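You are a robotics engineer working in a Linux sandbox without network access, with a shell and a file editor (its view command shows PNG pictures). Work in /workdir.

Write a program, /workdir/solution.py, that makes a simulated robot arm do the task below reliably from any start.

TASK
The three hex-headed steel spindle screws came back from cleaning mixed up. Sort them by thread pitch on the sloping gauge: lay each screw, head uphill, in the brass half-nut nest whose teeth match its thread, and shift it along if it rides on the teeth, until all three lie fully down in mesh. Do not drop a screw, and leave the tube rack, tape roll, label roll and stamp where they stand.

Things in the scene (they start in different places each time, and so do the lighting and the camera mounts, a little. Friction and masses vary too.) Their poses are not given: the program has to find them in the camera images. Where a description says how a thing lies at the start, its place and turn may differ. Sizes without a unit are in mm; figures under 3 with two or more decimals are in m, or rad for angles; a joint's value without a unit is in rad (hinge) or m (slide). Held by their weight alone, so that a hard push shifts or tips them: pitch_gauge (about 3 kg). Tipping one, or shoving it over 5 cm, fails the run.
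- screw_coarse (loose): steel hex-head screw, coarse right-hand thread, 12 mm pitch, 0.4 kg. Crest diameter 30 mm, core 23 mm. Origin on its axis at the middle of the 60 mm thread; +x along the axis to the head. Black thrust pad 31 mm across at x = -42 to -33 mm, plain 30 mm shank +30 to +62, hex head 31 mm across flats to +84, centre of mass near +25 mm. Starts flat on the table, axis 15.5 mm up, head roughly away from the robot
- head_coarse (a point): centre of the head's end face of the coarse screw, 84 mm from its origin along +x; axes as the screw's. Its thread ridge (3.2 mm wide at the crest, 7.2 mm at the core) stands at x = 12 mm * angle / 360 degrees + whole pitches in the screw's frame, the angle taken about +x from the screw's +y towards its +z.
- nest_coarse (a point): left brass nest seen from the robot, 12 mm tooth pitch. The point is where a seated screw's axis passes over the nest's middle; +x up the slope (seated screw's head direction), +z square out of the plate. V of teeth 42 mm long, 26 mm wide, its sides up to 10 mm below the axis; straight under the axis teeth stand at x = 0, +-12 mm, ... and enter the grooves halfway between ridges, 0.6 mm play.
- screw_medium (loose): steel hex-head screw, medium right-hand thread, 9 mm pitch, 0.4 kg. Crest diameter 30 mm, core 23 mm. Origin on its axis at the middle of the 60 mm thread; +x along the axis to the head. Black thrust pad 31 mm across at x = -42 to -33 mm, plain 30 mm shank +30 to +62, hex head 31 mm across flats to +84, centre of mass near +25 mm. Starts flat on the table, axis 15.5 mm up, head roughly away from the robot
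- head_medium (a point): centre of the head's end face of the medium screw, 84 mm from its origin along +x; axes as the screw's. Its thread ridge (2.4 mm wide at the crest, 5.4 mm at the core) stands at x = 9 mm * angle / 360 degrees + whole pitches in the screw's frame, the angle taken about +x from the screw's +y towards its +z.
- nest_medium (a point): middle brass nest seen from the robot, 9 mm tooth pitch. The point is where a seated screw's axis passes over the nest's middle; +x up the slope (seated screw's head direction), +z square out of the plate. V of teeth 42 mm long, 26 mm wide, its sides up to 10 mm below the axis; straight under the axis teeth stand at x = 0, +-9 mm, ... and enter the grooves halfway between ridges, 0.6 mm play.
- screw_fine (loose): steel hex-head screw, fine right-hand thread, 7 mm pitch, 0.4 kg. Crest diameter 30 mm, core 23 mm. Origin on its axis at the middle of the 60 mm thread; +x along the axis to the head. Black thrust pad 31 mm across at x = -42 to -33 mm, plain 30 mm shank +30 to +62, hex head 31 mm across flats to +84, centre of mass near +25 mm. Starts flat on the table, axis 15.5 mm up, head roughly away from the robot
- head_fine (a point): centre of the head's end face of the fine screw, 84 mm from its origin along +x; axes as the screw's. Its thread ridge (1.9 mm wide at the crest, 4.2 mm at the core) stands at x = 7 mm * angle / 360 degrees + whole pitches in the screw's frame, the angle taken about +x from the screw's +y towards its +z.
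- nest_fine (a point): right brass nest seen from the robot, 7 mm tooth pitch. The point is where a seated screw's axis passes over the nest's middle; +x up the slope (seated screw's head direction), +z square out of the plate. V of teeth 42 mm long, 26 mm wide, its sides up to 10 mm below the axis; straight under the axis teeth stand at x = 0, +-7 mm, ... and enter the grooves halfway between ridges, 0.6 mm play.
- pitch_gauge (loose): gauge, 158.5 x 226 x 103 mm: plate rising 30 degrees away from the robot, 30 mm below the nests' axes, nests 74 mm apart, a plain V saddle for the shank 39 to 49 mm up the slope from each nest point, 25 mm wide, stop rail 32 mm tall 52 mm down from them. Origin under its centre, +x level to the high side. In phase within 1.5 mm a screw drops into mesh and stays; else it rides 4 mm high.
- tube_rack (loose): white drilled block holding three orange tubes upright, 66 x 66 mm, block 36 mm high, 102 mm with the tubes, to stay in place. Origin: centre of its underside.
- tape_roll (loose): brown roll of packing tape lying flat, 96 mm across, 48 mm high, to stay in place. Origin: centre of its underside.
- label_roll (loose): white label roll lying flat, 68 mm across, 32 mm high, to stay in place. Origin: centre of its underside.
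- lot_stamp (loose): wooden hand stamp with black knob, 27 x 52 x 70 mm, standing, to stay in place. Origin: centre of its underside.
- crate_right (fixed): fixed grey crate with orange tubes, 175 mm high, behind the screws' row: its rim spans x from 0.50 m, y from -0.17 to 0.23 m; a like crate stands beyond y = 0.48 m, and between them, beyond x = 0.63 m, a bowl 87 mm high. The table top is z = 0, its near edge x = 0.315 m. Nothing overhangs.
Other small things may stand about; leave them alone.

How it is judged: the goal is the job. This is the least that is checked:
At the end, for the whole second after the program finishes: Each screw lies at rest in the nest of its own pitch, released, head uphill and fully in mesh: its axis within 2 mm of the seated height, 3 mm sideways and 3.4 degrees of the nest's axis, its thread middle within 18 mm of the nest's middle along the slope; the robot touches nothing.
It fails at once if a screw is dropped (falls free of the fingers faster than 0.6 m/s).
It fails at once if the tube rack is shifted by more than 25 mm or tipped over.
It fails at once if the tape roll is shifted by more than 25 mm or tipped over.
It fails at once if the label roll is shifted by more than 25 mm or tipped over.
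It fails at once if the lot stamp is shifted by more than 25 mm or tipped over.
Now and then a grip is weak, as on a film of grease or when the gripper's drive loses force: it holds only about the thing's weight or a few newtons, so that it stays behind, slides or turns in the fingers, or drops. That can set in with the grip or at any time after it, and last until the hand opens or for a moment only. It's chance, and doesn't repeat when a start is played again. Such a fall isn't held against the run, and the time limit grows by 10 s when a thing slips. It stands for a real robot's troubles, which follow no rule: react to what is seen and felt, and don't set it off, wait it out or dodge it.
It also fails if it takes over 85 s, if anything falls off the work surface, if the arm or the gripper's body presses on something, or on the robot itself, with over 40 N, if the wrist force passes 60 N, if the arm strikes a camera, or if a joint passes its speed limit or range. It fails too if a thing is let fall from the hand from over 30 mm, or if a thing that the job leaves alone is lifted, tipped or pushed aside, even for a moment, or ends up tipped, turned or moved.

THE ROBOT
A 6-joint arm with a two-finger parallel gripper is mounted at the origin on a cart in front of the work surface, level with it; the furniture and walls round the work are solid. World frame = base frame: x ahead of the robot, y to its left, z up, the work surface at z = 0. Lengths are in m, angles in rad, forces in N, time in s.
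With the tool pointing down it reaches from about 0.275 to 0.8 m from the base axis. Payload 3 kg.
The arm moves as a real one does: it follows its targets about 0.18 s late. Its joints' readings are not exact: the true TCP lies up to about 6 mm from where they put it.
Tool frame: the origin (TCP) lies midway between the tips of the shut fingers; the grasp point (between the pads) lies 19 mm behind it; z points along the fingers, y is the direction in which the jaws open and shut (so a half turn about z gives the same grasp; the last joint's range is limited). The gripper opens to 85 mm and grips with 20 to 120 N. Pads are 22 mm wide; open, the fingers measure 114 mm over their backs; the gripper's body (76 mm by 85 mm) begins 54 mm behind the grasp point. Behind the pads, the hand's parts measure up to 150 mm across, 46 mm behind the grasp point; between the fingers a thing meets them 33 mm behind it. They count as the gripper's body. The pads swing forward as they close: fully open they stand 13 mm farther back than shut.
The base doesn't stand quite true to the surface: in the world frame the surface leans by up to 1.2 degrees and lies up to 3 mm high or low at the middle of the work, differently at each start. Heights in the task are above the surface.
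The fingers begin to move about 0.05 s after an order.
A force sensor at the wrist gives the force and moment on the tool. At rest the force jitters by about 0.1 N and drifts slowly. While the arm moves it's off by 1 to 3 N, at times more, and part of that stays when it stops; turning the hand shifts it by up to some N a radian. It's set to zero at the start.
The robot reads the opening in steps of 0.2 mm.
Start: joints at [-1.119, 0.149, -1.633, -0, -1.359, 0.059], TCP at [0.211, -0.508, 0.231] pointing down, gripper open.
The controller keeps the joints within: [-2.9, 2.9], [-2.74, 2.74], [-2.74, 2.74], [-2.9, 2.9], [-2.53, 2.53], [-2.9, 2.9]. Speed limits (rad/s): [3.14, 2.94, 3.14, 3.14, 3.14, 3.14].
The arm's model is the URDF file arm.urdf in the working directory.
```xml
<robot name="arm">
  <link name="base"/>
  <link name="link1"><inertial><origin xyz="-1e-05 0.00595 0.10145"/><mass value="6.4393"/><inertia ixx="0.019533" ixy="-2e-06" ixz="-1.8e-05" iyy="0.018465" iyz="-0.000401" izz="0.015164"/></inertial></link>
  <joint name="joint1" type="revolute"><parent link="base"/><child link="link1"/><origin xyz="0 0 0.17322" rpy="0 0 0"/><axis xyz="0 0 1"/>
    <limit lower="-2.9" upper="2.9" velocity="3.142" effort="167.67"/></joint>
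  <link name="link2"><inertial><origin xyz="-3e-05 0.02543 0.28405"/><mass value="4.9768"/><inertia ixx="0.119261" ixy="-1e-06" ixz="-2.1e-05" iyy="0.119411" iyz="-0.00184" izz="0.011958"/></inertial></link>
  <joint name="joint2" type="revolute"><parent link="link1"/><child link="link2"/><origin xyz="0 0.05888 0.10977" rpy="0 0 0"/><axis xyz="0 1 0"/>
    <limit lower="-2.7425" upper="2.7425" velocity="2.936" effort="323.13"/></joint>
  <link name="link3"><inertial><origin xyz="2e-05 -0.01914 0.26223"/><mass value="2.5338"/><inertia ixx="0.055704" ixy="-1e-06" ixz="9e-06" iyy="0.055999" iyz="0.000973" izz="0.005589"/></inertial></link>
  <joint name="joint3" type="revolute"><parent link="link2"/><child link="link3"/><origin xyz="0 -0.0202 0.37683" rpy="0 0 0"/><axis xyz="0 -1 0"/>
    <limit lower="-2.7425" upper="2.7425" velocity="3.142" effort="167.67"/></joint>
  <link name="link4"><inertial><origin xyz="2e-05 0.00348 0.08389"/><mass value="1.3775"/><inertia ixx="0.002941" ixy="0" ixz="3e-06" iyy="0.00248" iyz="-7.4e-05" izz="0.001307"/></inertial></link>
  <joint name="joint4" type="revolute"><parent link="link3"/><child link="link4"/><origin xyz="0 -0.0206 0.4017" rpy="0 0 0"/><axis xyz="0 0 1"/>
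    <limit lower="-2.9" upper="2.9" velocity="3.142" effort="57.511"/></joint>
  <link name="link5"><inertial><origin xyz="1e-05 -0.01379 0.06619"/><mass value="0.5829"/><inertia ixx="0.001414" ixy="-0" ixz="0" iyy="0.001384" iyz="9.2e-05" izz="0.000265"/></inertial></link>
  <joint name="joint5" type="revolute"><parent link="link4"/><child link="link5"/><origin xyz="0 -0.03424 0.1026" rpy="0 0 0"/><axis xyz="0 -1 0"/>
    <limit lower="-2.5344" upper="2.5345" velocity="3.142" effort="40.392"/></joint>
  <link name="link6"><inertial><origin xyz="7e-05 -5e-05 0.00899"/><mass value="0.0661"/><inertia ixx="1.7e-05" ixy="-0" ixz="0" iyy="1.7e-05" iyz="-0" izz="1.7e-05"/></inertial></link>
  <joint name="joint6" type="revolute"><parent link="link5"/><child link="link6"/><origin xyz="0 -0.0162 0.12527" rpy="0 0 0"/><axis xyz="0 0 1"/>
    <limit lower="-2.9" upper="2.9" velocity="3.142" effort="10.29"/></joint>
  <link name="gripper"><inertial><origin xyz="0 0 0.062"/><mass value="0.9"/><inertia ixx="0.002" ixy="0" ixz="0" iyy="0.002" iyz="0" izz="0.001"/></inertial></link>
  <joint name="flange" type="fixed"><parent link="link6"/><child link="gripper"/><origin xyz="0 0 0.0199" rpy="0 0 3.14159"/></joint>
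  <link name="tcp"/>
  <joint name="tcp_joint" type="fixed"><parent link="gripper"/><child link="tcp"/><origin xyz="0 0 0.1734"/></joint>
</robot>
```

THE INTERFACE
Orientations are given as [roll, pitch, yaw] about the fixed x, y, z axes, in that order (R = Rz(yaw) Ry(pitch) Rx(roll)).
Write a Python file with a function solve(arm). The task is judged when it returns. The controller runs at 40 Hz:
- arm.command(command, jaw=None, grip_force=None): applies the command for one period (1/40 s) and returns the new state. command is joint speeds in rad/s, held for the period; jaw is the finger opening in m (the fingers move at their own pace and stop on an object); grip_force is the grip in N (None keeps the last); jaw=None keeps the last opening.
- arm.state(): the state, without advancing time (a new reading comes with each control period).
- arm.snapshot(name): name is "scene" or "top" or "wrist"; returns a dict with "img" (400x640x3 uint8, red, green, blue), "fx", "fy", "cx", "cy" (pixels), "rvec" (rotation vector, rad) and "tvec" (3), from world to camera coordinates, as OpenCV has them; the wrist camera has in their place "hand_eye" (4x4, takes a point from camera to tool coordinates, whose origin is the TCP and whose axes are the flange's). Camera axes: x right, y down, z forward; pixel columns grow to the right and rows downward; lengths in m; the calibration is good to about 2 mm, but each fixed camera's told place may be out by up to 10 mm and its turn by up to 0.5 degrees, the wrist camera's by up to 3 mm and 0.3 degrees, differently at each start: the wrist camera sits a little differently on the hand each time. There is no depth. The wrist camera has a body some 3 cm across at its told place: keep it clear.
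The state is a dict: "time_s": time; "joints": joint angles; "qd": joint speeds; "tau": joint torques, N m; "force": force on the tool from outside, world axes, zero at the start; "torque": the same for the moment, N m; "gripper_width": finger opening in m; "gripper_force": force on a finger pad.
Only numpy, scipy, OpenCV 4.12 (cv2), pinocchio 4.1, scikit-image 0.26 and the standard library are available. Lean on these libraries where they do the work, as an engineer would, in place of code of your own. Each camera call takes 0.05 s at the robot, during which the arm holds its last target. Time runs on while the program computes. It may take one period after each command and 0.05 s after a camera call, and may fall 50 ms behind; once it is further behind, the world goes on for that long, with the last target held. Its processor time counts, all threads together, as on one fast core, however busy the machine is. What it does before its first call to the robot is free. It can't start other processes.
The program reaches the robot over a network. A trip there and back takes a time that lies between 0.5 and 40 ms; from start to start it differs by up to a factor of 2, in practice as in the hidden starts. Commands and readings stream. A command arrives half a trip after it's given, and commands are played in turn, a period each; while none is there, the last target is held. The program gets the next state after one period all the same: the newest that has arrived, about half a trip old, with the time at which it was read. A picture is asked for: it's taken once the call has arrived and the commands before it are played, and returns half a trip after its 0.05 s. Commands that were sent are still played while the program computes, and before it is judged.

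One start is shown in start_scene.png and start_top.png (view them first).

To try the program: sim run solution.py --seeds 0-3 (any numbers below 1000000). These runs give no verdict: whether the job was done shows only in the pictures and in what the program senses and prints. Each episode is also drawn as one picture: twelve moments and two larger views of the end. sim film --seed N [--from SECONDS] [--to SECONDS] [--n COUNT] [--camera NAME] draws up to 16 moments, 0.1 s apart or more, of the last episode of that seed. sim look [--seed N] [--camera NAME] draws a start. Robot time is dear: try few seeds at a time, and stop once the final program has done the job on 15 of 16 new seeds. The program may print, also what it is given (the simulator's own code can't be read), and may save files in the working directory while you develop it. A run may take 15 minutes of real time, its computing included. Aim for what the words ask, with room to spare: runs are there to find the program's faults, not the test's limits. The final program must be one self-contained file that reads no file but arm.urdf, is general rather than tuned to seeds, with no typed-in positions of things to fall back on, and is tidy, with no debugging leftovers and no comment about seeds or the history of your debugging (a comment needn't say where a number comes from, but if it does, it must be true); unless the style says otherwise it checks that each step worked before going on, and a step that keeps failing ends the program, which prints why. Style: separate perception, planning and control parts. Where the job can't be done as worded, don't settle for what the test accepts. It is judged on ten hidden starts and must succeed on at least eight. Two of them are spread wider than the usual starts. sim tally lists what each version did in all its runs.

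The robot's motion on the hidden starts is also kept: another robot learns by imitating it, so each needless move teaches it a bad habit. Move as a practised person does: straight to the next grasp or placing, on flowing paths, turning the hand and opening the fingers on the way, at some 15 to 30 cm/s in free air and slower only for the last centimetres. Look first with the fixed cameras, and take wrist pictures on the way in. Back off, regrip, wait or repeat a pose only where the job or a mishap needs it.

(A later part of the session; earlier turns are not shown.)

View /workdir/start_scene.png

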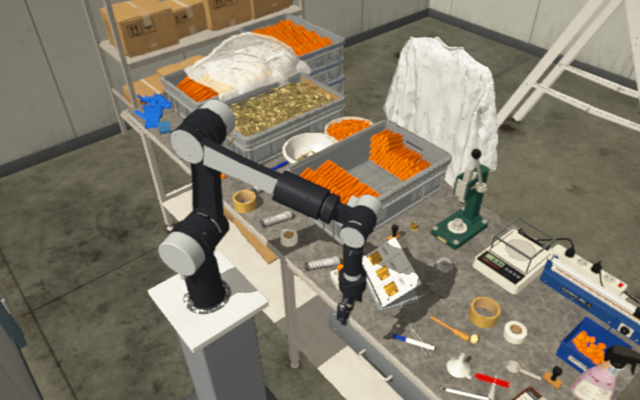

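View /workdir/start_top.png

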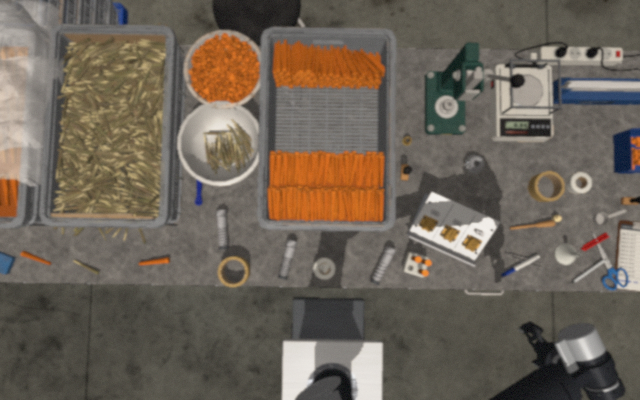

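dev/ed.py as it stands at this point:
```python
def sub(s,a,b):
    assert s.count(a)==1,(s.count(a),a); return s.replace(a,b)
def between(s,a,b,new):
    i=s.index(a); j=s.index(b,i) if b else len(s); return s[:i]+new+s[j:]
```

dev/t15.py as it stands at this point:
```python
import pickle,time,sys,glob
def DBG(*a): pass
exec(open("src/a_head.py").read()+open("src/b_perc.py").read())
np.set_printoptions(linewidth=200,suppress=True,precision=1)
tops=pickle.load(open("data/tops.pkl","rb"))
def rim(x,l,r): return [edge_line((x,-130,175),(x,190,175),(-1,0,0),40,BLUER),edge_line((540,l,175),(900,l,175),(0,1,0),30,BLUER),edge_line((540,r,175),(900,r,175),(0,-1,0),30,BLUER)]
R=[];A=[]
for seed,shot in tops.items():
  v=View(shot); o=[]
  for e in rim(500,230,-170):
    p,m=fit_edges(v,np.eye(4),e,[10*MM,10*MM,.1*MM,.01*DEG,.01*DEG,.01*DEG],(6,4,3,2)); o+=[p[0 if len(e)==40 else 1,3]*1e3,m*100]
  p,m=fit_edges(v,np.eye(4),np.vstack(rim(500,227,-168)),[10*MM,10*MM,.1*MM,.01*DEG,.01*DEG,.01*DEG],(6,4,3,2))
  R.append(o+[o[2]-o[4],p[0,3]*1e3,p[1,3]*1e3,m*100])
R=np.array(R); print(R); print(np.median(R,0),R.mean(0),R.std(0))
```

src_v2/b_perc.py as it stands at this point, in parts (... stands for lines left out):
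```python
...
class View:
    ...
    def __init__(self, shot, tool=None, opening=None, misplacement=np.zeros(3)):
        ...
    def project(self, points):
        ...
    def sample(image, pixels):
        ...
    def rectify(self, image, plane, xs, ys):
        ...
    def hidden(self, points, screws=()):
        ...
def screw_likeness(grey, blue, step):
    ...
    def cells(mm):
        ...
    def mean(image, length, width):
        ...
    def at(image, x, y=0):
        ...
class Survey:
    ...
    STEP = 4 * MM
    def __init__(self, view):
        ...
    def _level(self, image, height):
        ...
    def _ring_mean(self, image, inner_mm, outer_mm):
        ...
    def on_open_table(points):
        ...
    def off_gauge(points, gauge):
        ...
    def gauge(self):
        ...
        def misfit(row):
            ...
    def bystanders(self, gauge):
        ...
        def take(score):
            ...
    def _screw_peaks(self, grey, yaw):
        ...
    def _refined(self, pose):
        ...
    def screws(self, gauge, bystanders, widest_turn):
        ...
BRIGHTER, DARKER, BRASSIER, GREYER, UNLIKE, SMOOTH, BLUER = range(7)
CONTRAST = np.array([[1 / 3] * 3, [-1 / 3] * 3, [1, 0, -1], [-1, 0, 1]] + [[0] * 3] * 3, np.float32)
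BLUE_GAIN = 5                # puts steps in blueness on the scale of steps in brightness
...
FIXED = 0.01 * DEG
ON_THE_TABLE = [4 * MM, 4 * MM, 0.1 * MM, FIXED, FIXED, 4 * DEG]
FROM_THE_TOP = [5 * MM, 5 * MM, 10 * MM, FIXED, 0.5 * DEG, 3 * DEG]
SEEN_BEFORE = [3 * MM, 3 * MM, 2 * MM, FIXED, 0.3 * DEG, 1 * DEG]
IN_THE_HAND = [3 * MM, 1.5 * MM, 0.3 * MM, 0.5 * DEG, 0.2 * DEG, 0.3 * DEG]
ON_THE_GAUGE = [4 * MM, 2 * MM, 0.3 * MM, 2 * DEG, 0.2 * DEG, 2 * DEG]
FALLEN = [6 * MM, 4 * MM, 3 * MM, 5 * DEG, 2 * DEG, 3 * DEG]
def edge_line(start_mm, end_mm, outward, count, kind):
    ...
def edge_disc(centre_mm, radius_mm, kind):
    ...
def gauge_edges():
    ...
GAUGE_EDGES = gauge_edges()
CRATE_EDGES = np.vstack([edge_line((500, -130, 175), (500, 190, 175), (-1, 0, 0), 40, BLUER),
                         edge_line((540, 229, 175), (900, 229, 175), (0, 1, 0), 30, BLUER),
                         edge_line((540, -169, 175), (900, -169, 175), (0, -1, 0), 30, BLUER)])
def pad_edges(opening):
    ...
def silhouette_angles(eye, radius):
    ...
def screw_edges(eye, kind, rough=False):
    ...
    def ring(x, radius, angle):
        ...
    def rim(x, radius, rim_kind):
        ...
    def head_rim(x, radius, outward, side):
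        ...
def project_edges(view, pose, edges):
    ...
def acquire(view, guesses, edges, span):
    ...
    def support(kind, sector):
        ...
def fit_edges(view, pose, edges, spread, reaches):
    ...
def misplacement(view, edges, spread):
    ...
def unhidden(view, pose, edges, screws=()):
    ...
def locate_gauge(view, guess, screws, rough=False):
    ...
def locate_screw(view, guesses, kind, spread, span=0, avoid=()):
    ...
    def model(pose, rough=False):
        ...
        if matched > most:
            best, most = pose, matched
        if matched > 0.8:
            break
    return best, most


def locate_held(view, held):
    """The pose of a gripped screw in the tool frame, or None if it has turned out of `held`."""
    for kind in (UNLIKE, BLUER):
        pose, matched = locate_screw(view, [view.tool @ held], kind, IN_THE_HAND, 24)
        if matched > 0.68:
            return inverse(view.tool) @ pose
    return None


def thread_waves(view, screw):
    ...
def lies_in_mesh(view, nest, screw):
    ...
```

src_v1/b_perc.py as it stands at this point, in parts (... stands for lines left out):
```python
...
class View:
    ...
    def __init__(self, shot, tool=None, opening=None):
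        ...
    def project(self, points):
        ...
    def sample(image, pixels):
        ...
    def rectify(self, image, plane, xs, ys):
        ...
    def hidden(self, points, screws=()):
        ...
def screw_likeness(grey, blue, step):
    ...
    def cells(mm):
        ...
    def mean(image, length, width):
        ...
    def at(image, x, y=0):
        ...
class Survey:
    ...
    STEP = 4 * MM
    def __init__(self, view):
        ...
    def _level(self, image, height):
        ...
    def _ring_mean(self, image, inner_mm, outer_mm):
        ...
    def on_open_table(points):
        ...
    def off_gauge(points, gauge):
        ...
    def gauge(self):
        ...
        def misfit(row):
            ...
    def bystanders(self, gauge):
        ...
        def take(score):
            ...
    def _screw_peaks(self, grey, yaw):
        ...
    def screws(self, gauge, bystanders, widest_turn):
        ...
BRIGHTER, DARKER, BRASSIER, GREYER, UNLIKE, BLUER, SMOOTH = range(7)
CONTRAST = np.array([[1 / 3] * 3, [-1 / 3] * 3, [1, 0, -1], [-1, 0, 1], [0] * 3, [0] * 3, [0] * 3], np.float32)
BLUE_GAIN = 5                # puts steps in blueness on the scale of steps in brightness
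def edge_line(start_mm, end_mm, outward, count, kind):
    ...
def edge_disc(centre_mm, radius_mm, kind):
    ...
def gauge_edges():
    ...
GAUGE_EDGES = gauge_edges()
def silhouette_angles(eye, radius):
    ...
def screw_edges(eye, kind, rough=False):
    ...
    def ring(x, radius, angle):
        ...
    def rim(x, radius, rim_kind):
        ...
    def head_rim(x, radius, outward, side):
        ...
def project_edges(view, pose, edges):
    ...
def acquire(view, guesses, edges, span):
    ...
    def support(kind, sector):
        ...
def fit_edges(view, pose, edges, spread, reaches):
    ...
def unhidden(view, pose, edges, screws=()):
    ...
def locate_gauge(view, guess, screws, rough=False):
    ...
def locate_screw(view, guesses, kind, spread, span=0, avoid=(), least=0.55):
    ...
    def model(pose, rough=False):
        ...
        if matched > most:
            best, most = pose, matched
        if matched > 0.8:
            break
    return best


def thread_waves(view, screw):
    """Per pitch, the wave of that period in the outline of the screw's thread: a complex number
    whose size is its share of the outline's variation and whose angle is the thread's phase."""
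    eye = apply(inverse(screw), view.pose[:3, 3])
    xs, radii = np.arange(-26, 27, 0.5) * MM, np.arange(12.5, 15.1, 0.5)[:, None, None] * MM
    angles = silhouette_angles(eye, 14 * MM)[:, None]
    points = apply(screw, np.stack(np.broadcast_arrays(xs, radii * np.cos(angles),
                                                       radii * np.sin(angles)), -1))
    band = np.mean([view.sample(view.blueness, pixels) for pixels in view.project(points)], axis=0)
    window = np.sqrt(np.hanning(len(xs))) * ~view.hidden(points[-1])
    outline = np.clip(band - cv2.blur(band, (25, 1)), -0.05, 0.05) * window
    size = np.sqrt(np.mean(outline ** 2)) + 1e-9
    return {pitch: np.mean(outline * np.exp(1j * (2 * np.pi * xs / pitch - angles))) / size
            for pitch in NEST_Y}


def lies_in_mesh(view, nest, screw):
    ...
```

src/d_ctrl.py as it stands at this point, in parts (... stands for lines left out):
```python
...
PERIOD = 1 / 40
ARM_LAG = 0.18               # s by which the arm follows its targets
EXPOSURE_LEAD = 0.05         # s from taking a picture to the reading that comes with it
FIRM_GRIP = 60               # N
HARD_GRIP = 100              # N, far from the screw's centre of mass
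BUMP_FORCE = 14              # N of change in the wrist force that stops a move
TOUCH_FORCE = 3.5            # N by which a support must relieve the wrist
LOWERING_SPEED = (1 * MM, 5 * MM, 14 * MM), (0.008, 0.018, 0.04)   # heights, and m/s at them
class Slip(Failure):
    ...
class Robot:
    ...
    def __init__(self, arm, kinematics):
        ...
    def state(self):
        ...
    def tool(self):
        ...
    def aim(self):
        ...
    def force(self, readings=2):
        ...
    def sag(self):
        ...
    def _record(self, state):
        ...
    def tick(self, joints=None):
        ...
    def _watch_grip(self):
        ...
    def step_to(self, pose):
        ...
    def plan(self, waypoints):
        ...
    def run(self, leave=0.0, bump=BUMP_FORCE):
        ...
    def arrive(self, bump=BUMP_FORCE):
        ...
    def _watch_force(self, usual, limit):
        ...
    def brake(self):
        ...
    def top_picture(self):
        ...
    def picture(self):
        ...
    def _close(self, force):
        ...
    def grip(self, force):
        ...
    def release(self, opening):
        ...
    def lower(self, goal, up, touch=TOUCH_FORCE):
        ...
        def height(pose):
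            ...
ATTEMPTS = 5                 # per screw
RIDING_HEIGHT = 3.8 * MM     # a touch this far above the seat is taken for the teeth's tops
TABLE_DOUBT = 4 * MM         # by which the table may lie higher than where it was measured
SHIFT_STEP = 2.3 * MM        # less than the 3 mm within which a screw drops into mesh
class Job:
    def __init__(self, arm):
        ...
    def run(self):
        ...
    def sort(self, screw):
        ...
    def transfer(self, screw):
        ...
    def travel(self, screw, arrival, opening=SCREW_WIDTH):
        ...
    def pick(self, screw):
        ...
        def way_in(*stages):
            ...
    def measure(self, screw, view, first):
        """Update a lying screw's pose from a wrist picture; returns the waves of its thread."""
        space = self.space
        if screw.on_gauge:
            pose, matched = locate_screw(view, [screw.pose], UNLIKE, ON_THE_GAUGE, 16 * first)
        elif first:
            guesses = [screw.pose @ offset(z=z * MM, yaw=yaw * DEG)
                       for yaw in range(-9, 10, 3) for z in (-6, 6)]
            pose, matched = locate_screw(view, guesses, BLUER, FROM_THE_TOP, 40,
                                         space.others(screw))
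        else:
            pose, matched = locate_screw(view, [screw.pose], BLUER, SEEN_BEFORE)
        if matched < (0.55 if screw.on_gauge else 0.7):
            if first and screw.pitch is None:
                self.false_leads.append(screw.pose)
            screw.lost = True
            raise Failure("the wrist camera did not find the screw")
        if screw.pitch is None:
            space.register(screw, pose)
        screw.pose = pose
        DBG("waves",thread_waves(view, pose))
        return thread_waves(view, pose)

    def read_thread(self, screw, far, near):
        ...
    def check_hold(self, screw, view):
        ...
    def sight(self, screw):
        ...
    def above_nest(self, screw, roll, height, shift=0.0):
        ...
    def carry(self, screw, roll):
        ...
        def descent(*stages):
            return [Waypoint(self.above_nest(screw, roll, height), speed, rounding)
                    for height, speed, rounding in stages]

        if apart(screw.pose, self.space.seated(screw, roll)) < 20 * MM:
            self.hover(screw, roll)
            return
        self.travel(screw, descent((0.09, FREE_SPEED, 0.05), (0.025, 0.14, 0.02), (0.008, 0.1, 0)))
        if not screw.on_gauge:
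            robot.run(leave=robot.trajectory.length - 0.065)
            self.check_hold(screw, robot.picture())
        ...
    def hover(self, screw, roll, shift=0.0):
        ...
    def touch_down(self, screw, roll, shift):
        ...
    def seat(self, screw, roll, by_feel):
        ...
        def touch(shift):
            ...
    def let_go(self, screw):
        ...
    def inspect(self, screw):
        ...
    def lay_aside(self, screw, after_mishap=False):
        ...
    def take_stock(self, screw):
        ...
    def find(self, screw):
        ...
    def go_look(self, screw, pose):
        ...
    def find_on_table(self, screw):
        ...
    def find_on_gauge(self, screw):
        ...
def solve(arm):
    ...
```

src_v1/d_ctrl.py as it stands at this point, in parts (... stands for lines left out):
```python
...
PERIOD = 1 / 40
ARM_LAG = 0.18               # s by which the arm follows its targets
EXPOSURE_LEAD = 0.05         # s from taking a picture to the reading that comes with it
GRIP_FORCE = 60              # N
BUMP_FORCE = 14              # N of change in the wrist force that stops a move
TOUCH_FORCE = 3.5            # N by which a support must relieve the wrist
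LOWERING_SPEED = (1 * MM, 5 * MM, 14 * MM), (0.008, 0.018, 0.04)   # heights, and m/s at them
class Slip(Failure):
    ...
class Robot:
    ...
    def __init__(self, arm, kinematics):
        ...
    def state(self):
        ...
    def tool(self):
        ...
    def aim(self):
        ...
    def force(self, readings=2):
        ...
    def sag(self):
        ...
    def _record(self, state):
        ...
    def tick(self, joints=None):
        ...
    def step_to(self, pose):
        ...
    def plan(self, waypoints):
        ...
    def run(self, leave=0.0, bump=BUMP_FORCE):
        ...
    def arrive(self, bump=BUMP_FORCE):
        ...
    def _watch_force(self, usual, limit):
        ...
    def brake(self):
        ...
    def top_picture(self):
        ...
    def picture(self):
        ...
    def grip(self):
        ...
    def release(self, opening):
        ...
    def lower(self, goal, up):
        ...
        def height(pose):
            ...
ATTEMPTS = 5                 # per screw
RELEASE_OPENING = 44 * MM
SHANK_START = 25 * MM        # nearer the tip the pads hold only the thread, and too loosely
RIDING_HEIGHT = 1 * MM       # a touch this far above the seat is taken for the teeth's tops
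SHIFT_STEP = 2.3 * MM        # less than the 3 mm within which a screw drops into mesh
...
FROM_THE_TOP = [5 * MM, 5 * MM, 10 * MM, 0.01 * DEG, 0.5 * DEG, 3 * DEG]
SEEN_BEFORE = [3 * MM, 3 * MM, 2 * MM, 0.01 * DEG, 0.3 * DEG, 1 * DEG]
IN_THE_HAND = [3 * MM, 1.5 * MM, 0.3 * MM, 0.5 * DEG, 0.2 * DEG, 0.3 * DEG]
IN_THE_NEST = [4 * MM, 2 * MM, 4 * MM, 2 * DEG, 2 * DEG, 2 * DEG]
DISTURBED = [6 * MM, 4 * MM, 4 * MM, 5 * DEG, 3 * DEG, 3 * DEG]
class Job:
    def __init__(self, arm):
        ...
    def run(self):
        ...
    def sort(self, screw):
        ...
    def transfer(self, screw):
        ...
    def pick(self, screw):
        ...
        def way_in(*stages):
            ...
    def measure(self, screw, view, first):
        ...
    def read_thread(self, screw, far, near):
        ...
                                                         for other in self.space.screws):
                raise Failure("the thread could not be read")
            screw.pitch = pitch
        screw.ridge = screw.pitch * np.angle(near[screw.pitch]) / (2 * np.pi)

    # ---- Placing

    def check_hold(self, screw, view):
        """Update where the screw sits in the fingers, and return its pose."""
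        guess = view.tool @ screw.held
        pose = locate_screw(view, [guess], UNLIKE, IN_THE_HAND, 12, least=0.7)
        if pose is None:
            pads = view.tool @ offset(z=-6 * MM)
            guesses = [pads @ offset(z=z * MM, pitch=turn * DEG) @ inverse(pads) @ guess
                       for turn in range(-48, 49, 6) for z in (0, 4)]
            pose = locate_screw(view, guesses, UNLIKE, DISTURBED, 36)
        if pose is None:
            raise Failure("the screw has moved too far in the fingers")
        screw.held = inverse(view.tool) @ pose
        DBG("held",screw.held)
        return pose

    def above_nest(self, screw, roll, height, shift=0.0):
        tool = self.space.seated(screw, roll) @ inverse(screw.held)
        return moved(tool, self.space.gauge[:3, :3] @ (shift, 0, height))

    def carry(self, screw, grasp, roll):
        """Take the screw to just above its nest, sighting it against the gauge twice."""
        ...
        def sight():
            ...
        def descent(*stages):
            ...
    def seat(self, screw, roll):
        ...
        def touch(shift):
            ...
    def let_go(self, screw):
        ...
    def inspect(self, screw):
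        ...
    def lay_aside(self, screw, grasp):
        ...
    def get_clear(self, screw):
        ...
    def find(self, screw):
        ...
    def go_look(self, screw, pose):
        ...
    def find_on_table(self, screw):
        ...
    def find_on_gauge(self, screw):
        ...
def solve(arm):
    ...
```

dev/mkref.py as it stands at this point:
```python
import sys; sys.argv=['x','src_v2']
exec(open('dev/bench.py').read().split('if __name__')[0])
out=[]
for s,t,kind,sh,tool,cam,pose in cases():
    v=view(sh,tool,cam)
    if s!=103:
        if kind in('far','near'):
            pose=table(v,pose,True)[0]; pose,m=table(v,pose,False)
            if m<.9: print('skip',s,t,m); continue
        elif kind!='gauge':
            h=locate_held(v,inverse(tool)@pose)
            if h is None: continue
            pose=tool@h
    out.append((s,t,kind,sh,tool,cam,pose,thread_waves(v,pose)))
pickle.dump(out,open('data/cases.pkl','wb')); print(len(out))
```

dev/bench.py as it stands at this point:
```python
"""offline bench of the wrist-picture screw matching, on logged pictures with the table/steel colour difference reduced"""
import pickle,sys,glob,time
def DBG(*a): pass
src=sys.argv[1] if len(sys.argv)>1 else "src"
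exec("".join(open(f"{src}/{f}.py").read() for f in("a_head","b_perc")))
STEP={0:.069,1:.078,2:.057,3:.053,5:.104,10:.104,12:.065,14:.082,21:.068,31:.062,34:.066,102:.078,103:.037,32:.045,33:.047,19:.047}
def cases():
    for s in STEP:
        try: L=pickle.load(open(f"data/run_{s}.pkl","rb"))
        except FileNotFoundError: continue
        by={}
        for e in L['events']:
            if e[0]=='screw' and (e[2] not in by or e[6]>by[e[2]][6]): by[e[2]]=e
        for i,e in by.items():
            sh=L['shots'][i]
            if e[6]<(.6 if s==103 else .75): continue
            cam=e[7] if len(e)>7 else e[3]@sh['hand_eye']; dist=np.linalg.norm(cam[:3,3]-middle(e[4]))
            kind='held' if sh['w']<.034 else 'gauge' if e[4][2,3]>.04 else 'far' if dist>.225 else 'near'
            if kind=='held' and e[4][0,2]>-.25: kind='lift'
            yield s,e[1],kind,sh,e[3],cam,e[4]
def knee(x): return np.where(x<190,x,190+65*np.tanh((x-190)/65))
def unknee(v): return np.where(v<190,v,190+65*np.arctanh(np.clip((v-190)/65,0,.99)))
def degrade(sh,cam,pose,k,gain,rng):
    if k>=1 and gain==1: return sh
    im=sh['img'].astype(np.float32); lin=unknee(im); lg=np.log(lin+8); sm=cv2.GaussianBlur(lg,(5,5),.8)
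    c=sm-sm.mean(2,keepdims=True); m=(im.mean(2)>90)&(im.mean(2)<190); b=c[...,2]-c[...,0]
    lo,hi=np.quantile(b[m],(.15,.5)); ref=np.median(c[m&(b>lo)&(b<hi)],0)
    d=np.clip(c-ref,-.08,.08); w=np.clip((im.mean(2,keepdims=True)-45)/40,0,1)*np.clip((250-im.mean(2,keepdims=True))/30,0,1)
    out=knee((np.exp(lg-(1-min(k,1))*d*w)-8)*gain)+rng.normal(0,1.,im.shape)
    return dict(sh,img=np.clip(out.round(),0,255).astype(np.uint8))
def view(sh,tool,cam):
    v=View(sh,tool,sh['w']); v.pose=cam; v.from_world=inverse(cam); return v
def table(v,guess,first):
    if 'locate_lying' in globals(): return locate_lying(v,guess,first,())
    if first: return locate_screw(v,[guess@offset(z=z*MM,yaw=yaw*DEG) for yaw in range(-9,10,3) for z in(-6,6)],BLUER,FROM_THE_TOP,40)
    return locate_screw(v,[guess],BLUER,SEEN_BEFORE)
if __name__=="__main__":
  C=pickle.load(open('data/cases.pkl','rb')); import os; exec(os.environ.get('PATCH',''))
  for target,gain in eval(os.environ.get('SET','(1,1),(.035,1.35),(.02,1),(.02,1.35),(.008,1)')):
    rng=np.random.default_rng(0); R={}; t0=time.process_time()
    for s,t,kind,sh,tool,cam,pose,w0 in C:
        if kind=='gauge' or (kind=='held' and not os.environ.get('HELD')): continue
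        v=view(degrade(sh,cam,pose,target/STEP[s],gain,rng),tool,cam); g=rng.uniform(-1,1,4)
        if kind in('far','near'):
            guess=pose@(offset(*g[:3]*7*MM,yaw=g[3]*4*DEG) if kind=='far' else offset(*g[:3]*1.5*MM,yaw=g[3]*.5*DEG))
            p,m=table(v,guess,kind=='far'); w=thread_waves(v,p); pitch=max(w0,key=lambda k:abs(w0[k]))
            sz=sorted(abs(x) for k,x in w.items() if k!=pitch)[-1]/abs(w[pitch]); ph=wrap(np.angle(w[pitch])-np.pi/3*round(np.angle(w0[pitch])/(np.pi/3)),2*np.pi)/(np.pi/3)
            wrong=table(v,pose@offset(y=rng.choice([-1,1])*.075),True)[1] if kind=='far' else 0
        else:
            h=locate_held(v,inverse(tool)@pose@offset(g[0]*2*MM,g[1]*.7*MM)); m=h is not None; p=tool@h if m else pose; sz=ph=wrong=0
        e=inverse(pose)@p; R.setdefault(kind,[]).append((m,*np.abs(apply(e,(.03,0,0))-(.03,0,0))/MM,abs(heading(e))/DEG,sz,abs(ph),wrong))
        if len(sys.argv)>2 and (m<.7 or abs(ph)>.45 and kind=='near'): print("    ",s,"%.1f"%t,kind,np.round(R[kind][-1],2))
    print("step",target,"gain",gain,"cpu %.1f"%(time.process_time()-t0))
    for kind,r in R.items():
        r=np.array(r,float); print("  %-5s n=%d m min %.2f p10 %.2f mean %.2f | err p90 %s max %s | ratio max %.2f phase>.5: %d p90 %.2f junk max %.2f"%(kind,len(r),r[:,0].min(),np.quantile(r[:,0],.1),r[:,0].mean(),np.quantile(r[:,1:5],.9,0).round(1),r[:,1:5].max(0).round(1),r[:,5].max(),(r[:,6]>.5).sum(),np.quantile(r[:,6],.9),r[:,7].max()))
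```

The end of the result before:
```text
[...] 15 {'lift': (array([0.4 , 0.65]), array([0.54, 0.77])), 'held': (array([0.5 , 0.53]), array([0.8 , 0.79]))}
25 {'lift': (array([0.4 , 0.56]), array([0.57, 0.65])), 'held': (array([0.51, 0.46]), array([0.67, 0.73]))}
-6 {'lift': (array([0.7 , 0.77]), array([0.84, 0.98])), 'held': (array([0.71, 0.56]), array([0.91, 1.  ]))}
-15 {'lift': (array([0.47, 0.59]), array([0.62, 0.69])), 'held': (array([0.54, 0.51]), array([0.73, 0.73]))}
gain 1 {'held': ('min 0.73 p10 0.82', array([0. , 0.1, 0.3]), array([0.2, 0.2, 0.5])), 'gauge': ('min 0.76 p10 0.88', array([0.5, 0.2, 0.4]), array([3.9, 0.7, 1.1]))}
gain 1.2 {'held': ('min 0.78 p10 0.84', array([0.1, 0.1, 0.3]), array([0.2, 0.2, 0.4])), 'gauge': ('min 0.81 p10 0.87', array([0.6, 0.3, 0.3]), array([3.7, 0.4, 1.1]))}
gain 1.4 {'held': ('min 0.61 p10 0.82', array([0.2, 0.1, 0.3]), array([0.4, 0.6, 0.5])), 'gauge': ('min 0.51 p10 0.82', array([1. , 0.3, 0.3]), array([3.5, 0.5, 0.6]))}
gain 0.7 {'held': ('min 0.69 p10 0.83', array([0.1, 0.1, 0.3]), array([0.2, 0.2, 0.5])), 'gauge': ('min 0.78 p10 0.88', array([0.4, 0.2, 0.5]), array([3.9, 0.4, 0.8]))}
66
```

```bash
cd /workdir && python - <<'EOF'
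import sys; sys.path.insert(0,'dev')
from ed import *
s=open('src/b_perc.py').read()
s=between(s,"def locate_held(view, held):","def thread_waves",'''def locate_held(view, held, kinds=(UNLIKE,)):
    """The pose of a gripped screw in the tool frame, or None if it has turned out of `held`."""
    for kind in kinds:
        pose, matched = locate_screw(view, [view.tool @ held], kind, IN_THE_HAND, 24)
        if matched > 0.6:
            return inverse(view.tool) @ pose
    return None


''')
open('src/b_perc.py','w').write(s)
s=open('src/d_ctrl.py').read()
s=sub(s,"if matched < (0.55 if screw.on_gauge else 0.7):","if matched < (0.55 if screw.on_gauge else 0.63):")
s=between(s,"    def check_hold(self, screw, view):","    def above_nest",'''    def check_hold(self, screw):
        """Check that the lifted screw still lies as it was gripped."""
        if locate_held(self.robot.picture(), screw.held, (BLUER, UNLIKE)) is None:
            raise Failure("the screw has turned in the fingers")

    def sight(self, screw):
        """Measure the held screw and the gauge in one picture."""
        space, view = self.space, self.robot.picture()
        held = locate_held(view, screw.held)
        if held is None:
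            raise Failure("the screw has turned in the fingers")
        screw.held = held
        DBG("held",screw.held)
        screws = space.on_gauge(but=screw) + [view.tool @ held]
        space.gauge = locate_gauge(view, space.gauge, screws, rough=not space.gauge_measured)
        space.gauge_measured = True

''')
s=sub(s,"self.check_hold(screw, robot.picture())","self.check_hold(screw)")
open('src/d_ctrl.py','w').write(s)
s=open('dev/bench.py').read()
s=sub(s,"offset(g[0]*2*MM,g[1]*.7*MM))","offset(g[0]*2*MM,g[1]*.7*MM),(BLUER,UNLIKE) if kind=='lift' else (UNLIKE,))")
open('dev/bench.py','w').write(s)
EOF
HELD=1 SET="(1,1),(.035,1.35),(.015,1.1)" python dev/bench.py src v; sleep 60; ls data/look2 | wc -l; cat dev/t15.py
```

```text
step 1 gain 1 cpu 10.7
  far   n=49 m min 0.97 p10 1.00 mean 1.00 | err p90 [0.2 0.1 1.  0.1] max [0.4 0.5 2.1 0.2] | ratio max 0.18 phase>.5: 0 p90 0.24 junk max 0.56
  near  n=40 m min 0.99 p10 1.00 mean 1.00 | err p90 [0.3 0.1 0.7 0.1] max [0.5 0.3 1.  0.2] | ratio max 0.15 phase>.5: 0 p90 0.18 junk max 0.00
  lift  n=34 m min 1.00 p10 1.00 mean 1.00 | err p90 [0.9 0.3 0.2 0.1] max [2.2 0.6 0.3 0.1] | ratio max 0.00 phase>.5: 0 p90 0.00 junk max 0.00
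  held  n=73 m min 1.00 p10 1.00 mean 1.00 | err p90 [0.  0.1 0.3 0.1] max [0.2 0.2 0.5 0.2] | ratio max 0.00 phase>.5: 0 p90 0.00 junk max 0.00
     5 20.5 near [0.89 0.48 0.2  0.4  0.09 0.2  0.66 0.  ]
step 0.035 gain 1.35 cpu 41.4
  far   n=49 m min 0.85 p10 0.95 mean 0.98 | err p90 [0.3 0.2 1.1 0.2] max [0.4 0.5 1.4 0.3] | ratio max 0.27 phase>.5: 1 p90 0.27 junk max 0.52
  near  n=40 m min 0.89 p10 0.93 mean 0.98 | err p90 [0.3 0.2 0.4 0.1] max [0.5 0.2 0.5 0.2] | ratio max 0.20 phase>.5: 1 p90 0.20 junk max 0.00
  lift  n=34 m min 1.00 p10 1.00 mean 1.00 | err p90 [1.2 0.4 0.3 0.1] max [3.6 0.7 0.5 0.1] | ratio max 0.00 phase>.5: 0 p90 0.00 junk max 0.00
  held  n=73 m min 1.00 p10 1.00 mean 1.00 | err p90 [0.2 0.1 0.3 0.1] max [0.3 0.5 0.4 0.2] | ratio max 0.00 phase>.5: 0 p90 0.00 junk max 0.00
step 0.015 gain 1.1 cpu 38.3
  far   n=49 m min 0.79 p10 0.95 mean 0.98 | err p90 [0.2 0.2 0.7 0.2] max [0.4 0.4 1.1 0.3] | ratio max 0.34 phase>.5: 0 p90 0.30 junk max 0.51
  near  n=40 m min 0.82 p10 0.95 mean 0.98 | err p90 [0.2 0.1 0.5 0.1] max [0.4 0.5 1.  0.3] | ratio max 0.40 phase>.5: 0 p90 0.29 junk max 0.00
  lift  n=34 m min 1.00 p10 1.00 mean 1.00 | err p90 [0.8 0.3 0.2 0.1] max [1.2 0.6 0.6 0.1] | ratio max 0.00 phase>.5: 0 p90 0.00 junk max 0.00
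  held  n=73 m min 1.00 p10 1.00 mean 1.00 | err p90 [0.1 0.1 0.2 0.1] max [0.2 0.1 0.4 0.2] | ratio max 0.00 phase>.5: 0 p90 0.00 junk max 0.00
80
import pickle,time,sys,glob
def DBG(*a): pass
exec(open("src/a_head.py").read()+open("src/b_perc.py").read())
np.set_printoptions(linewidth=200,suppress=True,precision=1)
tops=pickle.load(open("data/tops.pkl","rb"))
def rim(x,l,r): return [edge_line((x,-130,175),(x,190,175),(-1,0,0),40,BLUER),edge_line((540,l,175),(900,l,175),(0,1,0),30,BLUER),edge_line((540,r,175),(900,r,175),(0,-1,0),30,BLUER)]
R=[];A=[]
for seed,shot in tops.items():
  v=View(shot); o=[]
  for e in rim(500,230,-170):
    p,m=fit_edges(v,np.eye(4),e,[10*MM,10*MM,.1*MM,.01*DEG,.01*DEG,.01*DEG],(6,4,3,2)); o+=[p[0 if len(e)==40 else 1,3]*1e3,m*100]
  p,m=fit_edges(v,np.eye(4),np.vstack(rim(500,227,-168)),[10*MM,10*MM,.1*MM,.01*DEG,.01*DEG,.01*DEG],(6,4,3,2))
  R.append(o+[o[2]-o[4],p[0,3]*1e3,p[1,3]*1e3,m*100])
R=np.array(R); print(R); print(np.median(R,0),R.mean(0),R.std(0))
```

```bash
cd /workdir && sed -e 's/range(40)/range(200,280)/; s#data/look/#data/look2/#; s/tops.pkl/tops2.pkl/' -e '/^for s in (0,1,3,12,20)/d' dev/reg.py | head -19 > dev/reg2.py && python dev/reg2.py > /dev/null; cat > dev/t24.py <<'EOF'
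import pickle,sys
CAND=[];CAL=[]
def DBG(k,*a):
    if k=='cand': CAND.append(a[0])
    if k=='calib': CAL.append(a)
src=sys.argv[1]
exec("".join(open(f"{src}/{f}.py").read() for f in("a_head","b_perc")))
T={**pickle.load(open('data/tops.pkl','rb')),**pickle.load(open('data/tops2.pkl','rb'))}
out={};info={};ims=[]
for s,sh in T.items():
    CAND.clear()
    err=misplacement(View(sh),CRATE_EDGES,(10*MM,10*MM,.1*MM)); v=View(sh,misplacement=err); S=Survey(v)
    try: g=S.gauge()
    except Failure as e: print(s,e); continue
    by=S.bystanders(g); sc=list(itertools.islice(S.screws(g,by,91*DEG),3))
    st=[]
    for p in sc:
        P=lambda y,z:v.sample(v.blueness,v.project(apply(p,[[(x*MM,y*MM,z*MM) for x in range(-20,70,5)]])))
        st.append(np.median(P(0,12))-np.median(np.r_[P(30,-15),P(-30,-15)]))
    out[s]=(g,by,[(0,p) for p in sc]); info[s]=(err,CAL[-1][1],list(CAND[:4]),np.median(st))
    if s>=200:
        im=cv2.resize(sh['img'][...,::-1],None,fx=1,fy=1)
        I=lambda p:tuple(np.round(v.project(p)).astype(int).tolist())
        for p in sc: cv2.line(im,I(apply(p,(-.042,0,0))),I(apply(p,(.084,0,0))),(0,0,255),1); cv2.circle(im,I(apply(p,(.084,0,0))),2,(0,255,0),-1)
        for y in NEST_Y.values(): cv2.circle(im,I(apply(g,(0,y,0))),2,(255,0,0),-1)
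        for x,y,r,h in by[:3]: cv2.circle(im,I(np.array([x,y,h])),int(r*350),(255,255,0),1)
        im=im[215:345,130:530].copy(); cv2.putText(im,str(s),(2,14),0,.5,(0,255,0),2); ims.append(im)
pickle.dump((out,info),open(f'data/survey_{src}.pkl','wb'))
if src=='src':
    pickle.dump(out,open('data/layouts_all.pkl','wb'))
    for k in(0,1): cv2.imwrite(f"data/m{k}.png",np.vstack([np.hstack(ims[i:i+4]) for i in range(40*k,40*k+40,4)]))
EOF
python dev/t24.py src & python dev/t24.py src_v2; wait; python - <<'EOF'
import pickle,numpy as np
a,ia=pickle.load(open('/workdir/data/survey_src.pkl','rb')); b,ib=pickle.load(open('/workdir/data/survey_src_v2.pkl','rb'))
print(len(a),len(b))
for s in a:
    d=np.abs(ia[s][0]-ib[s][0]).max()*1e3
    dp=[min(np.linalg.norm(p[:3,3]-q[:3,3]) for _,q in b[s][2])*1e3 for _,p in a[s][2]]
    c=ia[s][2]+[0]
    if d>1.5 or max(dp)>2.5 or ia[s][1]<.8 or c[2]-c[3]<.12 or ia[s][3]<.045: print(s,"calib d %.1f m %.2f/%.2f"%(d,ia[s][1],ib[s][1]),np.round(dp,1),np.round(c[:4],2),np.round(ib[s][2],2),"step %.3f"%ia[s][3])
EOF
```

```text
120 120
28 calib d 0.3 m 0.72/0.70 [0.6 0.5 0.5] [0.92 0.9  0.89 0.52] [0.93 0.9  0.88 0.52] step 0.061
200 calib d 0.1 m 1.00/1.00 [0.4 1.1 0.4] [0.8  0.71 0.54 0.48] [0.8  0.71 0.55 0.48] step 0.048
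201 calib d 0.3 m 0.73/0.74 [0.5 0.2 0.3] [0.85 0.84 0.84 0.52] [0.86 0.84 0.84 0.52] step 0.076
203 calib d 1.4 m 0.66/0.69 [1.6 1.8 1.9] [0.89 0.88 0.86 0.47] [0.88 0.88 0.86 0.48] step 0.095
209 calib d 0.7 m 1.00/1.00 [0.6 0.7 1.6] [0.89 0.88 0.85 0.47] [0.89 0.88 0.86 0.47] step 0.043
214 calib d 0.1 m 0.95/0.95 [0.2 1.5 1. ] [0.83 0.81 0.75 0.54] [0.83 0.81 0.75 0.54] step 0.045
234 calib d 0.5 m 0.71/0.71 [0.6 0.7 0.5] [0.88 0.84 0.8  0.5 ] [0.88 0.84 0.8  0.51] step 0.064
235 calib d 0.3 m 0.99/0.99 [0.7 0.3 0.2] [0.79 0.78 0.75 0.55] [0.79 0.78 0.75 0.55] step 0.035
257 calib d 0.3 m 1.00/1.00 [0.1 0.6 0.2] [0.71 0.71 0.7  0.64] [0.71 0.71 0.7  0.64] step 0.051
258 calib d 0.4 m 1.00/1.00 [0.3 0.3 0.8] [0.89 0.89 0.82 0.6 ] [0.89 0.89 0.82 0.6 ] step 0.045
270 calib d 0.2 m 1.00/1.00 [0.3 0.3 0.6] [0.85 0.81 0.76 0.48] [0.85 0.81 0.76 0.48] step 0.041
271 calib d 0.3 m 0.71/0.71 [0.8 0.6 1. ] [0.89 0.89 0.88 0.48] [0.9  0.89 0.89 0.48] step 0.087
```

View /workdir/data/m0.png

View /workdir/data/m1.png

```bash
cd /workdir && sed 's/layouts.pkl/layouts_all.pkl/' dev/t_plan.py > dev/t_plan2.py && python dev/t_plan2.py > /tmp/plan.txt; tail -1 /tmp/plan.txt; grep -E "FAIL|  X" /tmp/plan.txt; sort -k1.2 -n -r /tmp/plan.txt | head -3
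```

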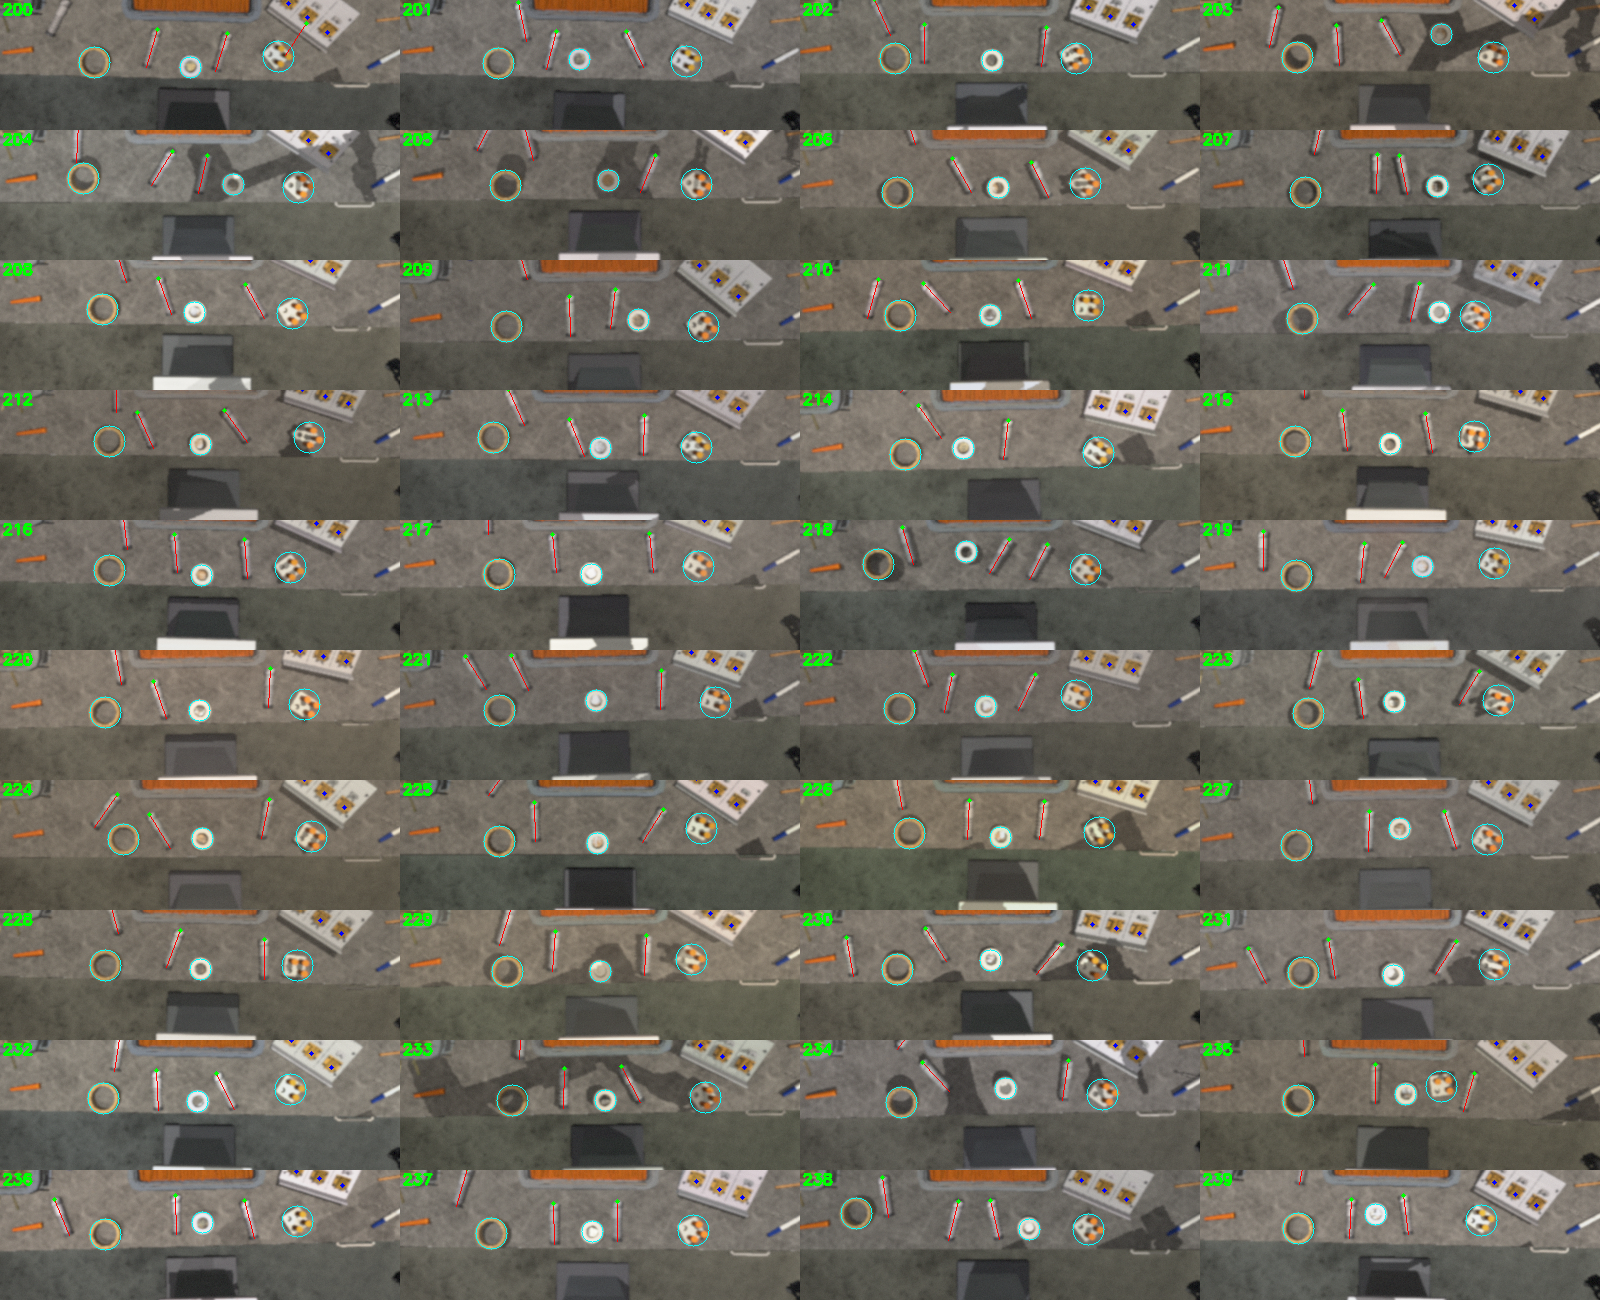

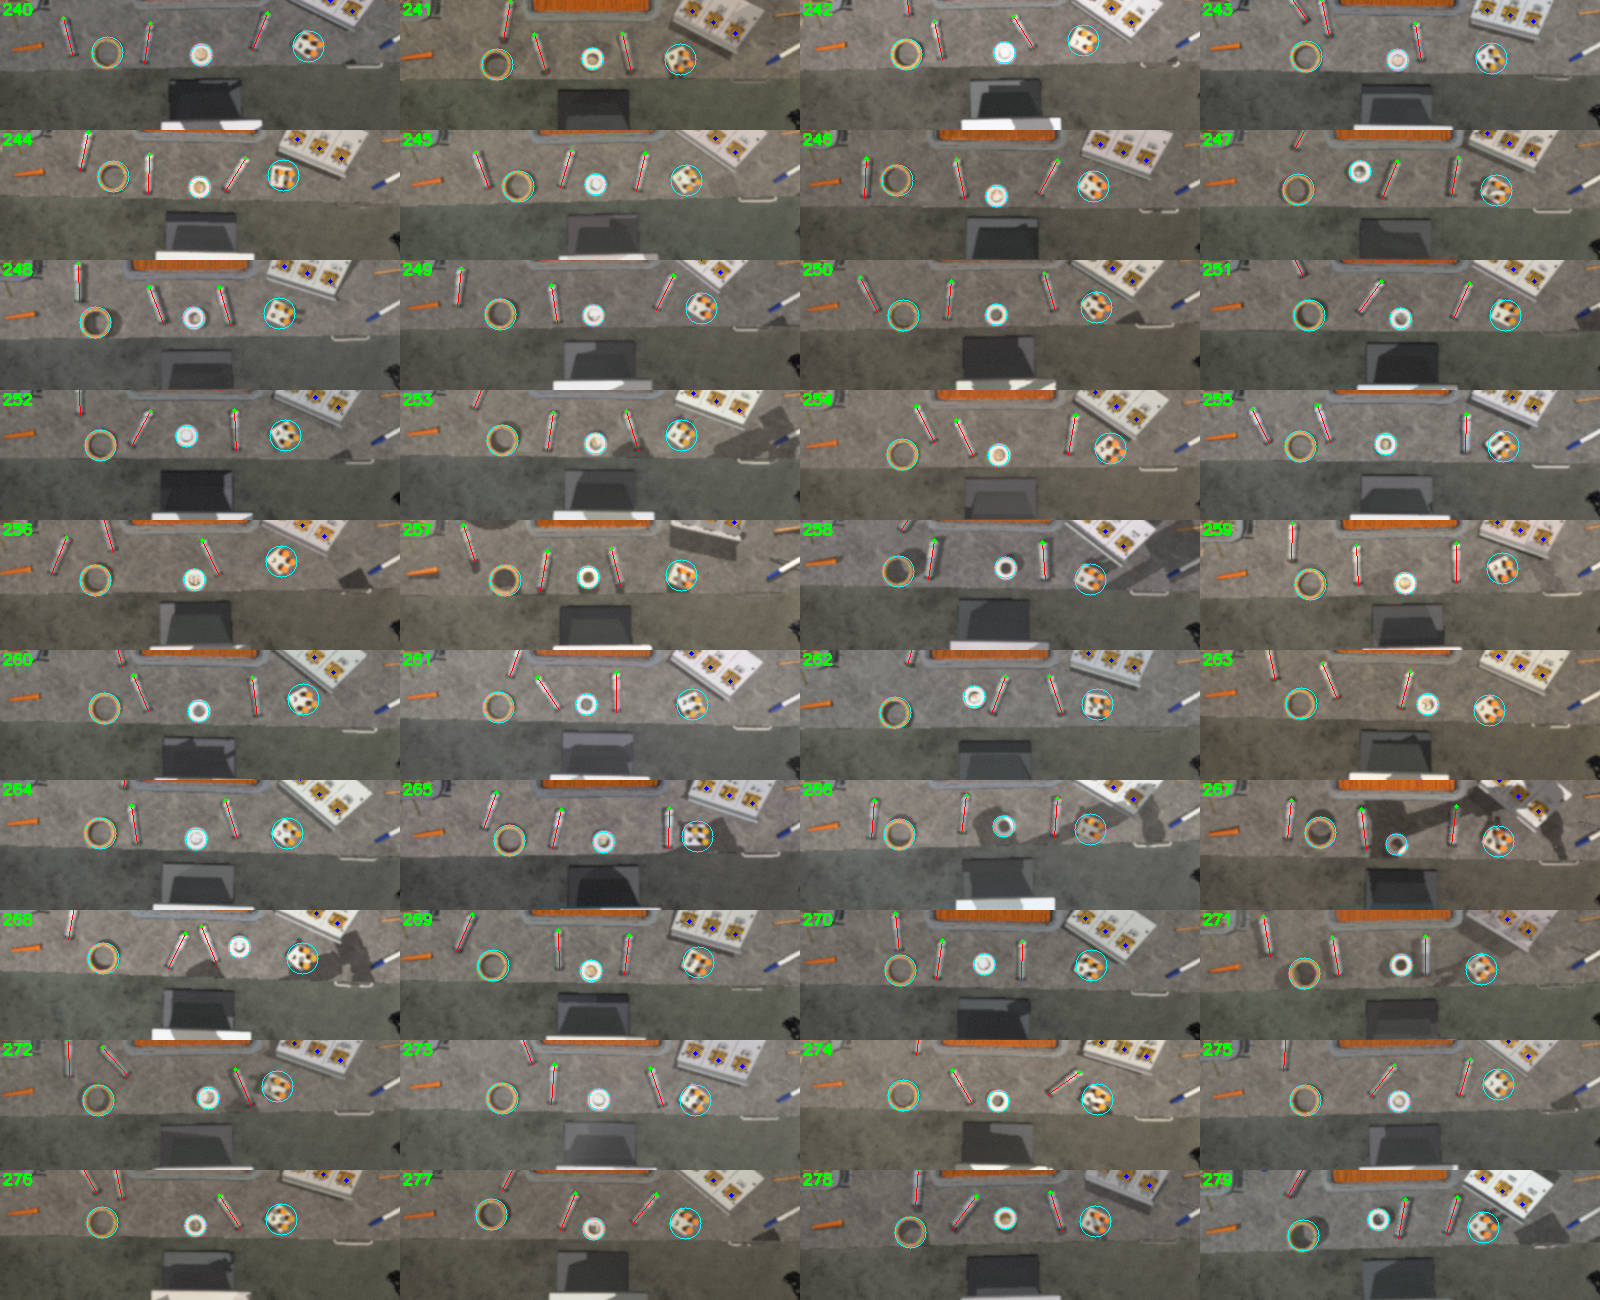

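```text
bad 1
T23.7 q4 0.9 q5 0.22 sp  -3 n24 12 | 381  -85 -17 x 35 l 8 r  4 R14  12| 537  345 -16 x 35 l 8 r -4 R14  -4| 488  265   3 x-14 l 8 r -4 R14   X| 505  320   0 x 35 l 8 r  0 R21   4
T23.9 q4 0.7 q5 0.23 sp  -2 n19 34 | 375 -163  28 x 35 l 8 r  0 R36   0| 440  421  13 x 35 l 8 r  4 R14   0| 477  253  10 x-14 l 8 r -4 R16   X| 485  300 -25 x 35 l12 r  0 R16   4
T21.8 q4 1.1 q5 0.23 sp  -2 n14 38 | 403 -154 -34 x 35 l 8 r  4 R14   0| 402  119   9 x 35 l16 r  0 R15   4| 485  250   4 x-14 l12 r -4 R14   X| 485  320 -25 x 35 l 8 r  0 R16   0
T13.8 q4 1.5 q5 0.13 sp   1 n24 200 | 390  -64 -16 x 35 l12 r  4 R14  -8| 395  158 -15 x 35 l16 r  0 R15  12| 438 -295 -33 x 30 l 8 r-16 R 3   4 FAIL there is no clear way for the hand
T22.9 q4 0.9 q5 0.28 sp  -2 n26 201 | 399 -130  27 x 35 l 8 r -4 R15   0| 388  148 -13 x 35 l12 r  4 R15   0| 476  234  14 x-14 l 8 r -4 R13   X| 485  300 -25 x 35 l12 r  0 R16   8
T24.7 q4 0.9 q5 0.23 sp  -0 n19 205 | 382 -116 -23 x 35 l 8 r  4 R15  -4| 515  402 -26 x 35 l 8 r  4 R21   0| 486  250  16 x-14 l12 r -8 R13   X| 485  300 -25 x 35 l12 r  0 R16   8
T24.7 q4 0.9 q5 0.30 sp  -2 n19 214 | 384   19  -8 x 35 l12 r  0 R17   0| 452  244  33 x 35 l 3 r-20 R12   0| 594  319 -44 x-14 l12 r 12 R12   X| 505  320   0 x 35 l 8 r  0 R21   0
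T22.6 q4 1.2 q5 0.34 sp  -1 n23 222 | 400  -74 -26 x 35 l12 r  8 R12   0| 397  171 -12 x 35 l16 r  0 R14   4| 478  248  21 x-14 l12 r  0 R13   X| 485  320 -25 x 35 l 8 r  0 R16   0
T23.8 q4 0.9 q5 0.25 sp  -5 n27 264 | 402  -84  19 x 35 l12 r -4 R14   8| 374  227  11 x 35 l 8 r  4 R14  -4| 550  266  -5 x-14 l 8 r-20 R 6   X| 505  320   0 x 35 l 8 r  0 R21   0
T24.7 q4 0.9 q5 0.30 sp  -2 n19 214 | 384   19  -8 x 35 l12 r  0 R17   0| 452  244  33 x 35 l 3 r-20 R12   0| 594  319 -44 x-14 l12 r 12 R12   X| 505  320   0 x 35 l 8 r  0 R21   0
T24.7 q4 0.9 q5 0.23 sp  -0 n19 205 | 382 -116 -23 x 35 l 8 r  4 R15  -4| 515  402 -26 x 35 l 8 r  4 R21   0| 486  250  16 x-14 l12 r -8 R13   X| 485  300 -25 x 35 l12 r  0 R16   8
T23.9 q4 0.7 q5 0.23 sp  -2 n19 34 | 375 -163  28 x 35 l 8 r  0 R36   0| 440  421  13 x 35 l 8 r  4 R14   0| 477  253  10 x-14 l 8 r -4 R16   X| 485  300 -25 x 35 l12 r  0 R16   4
```

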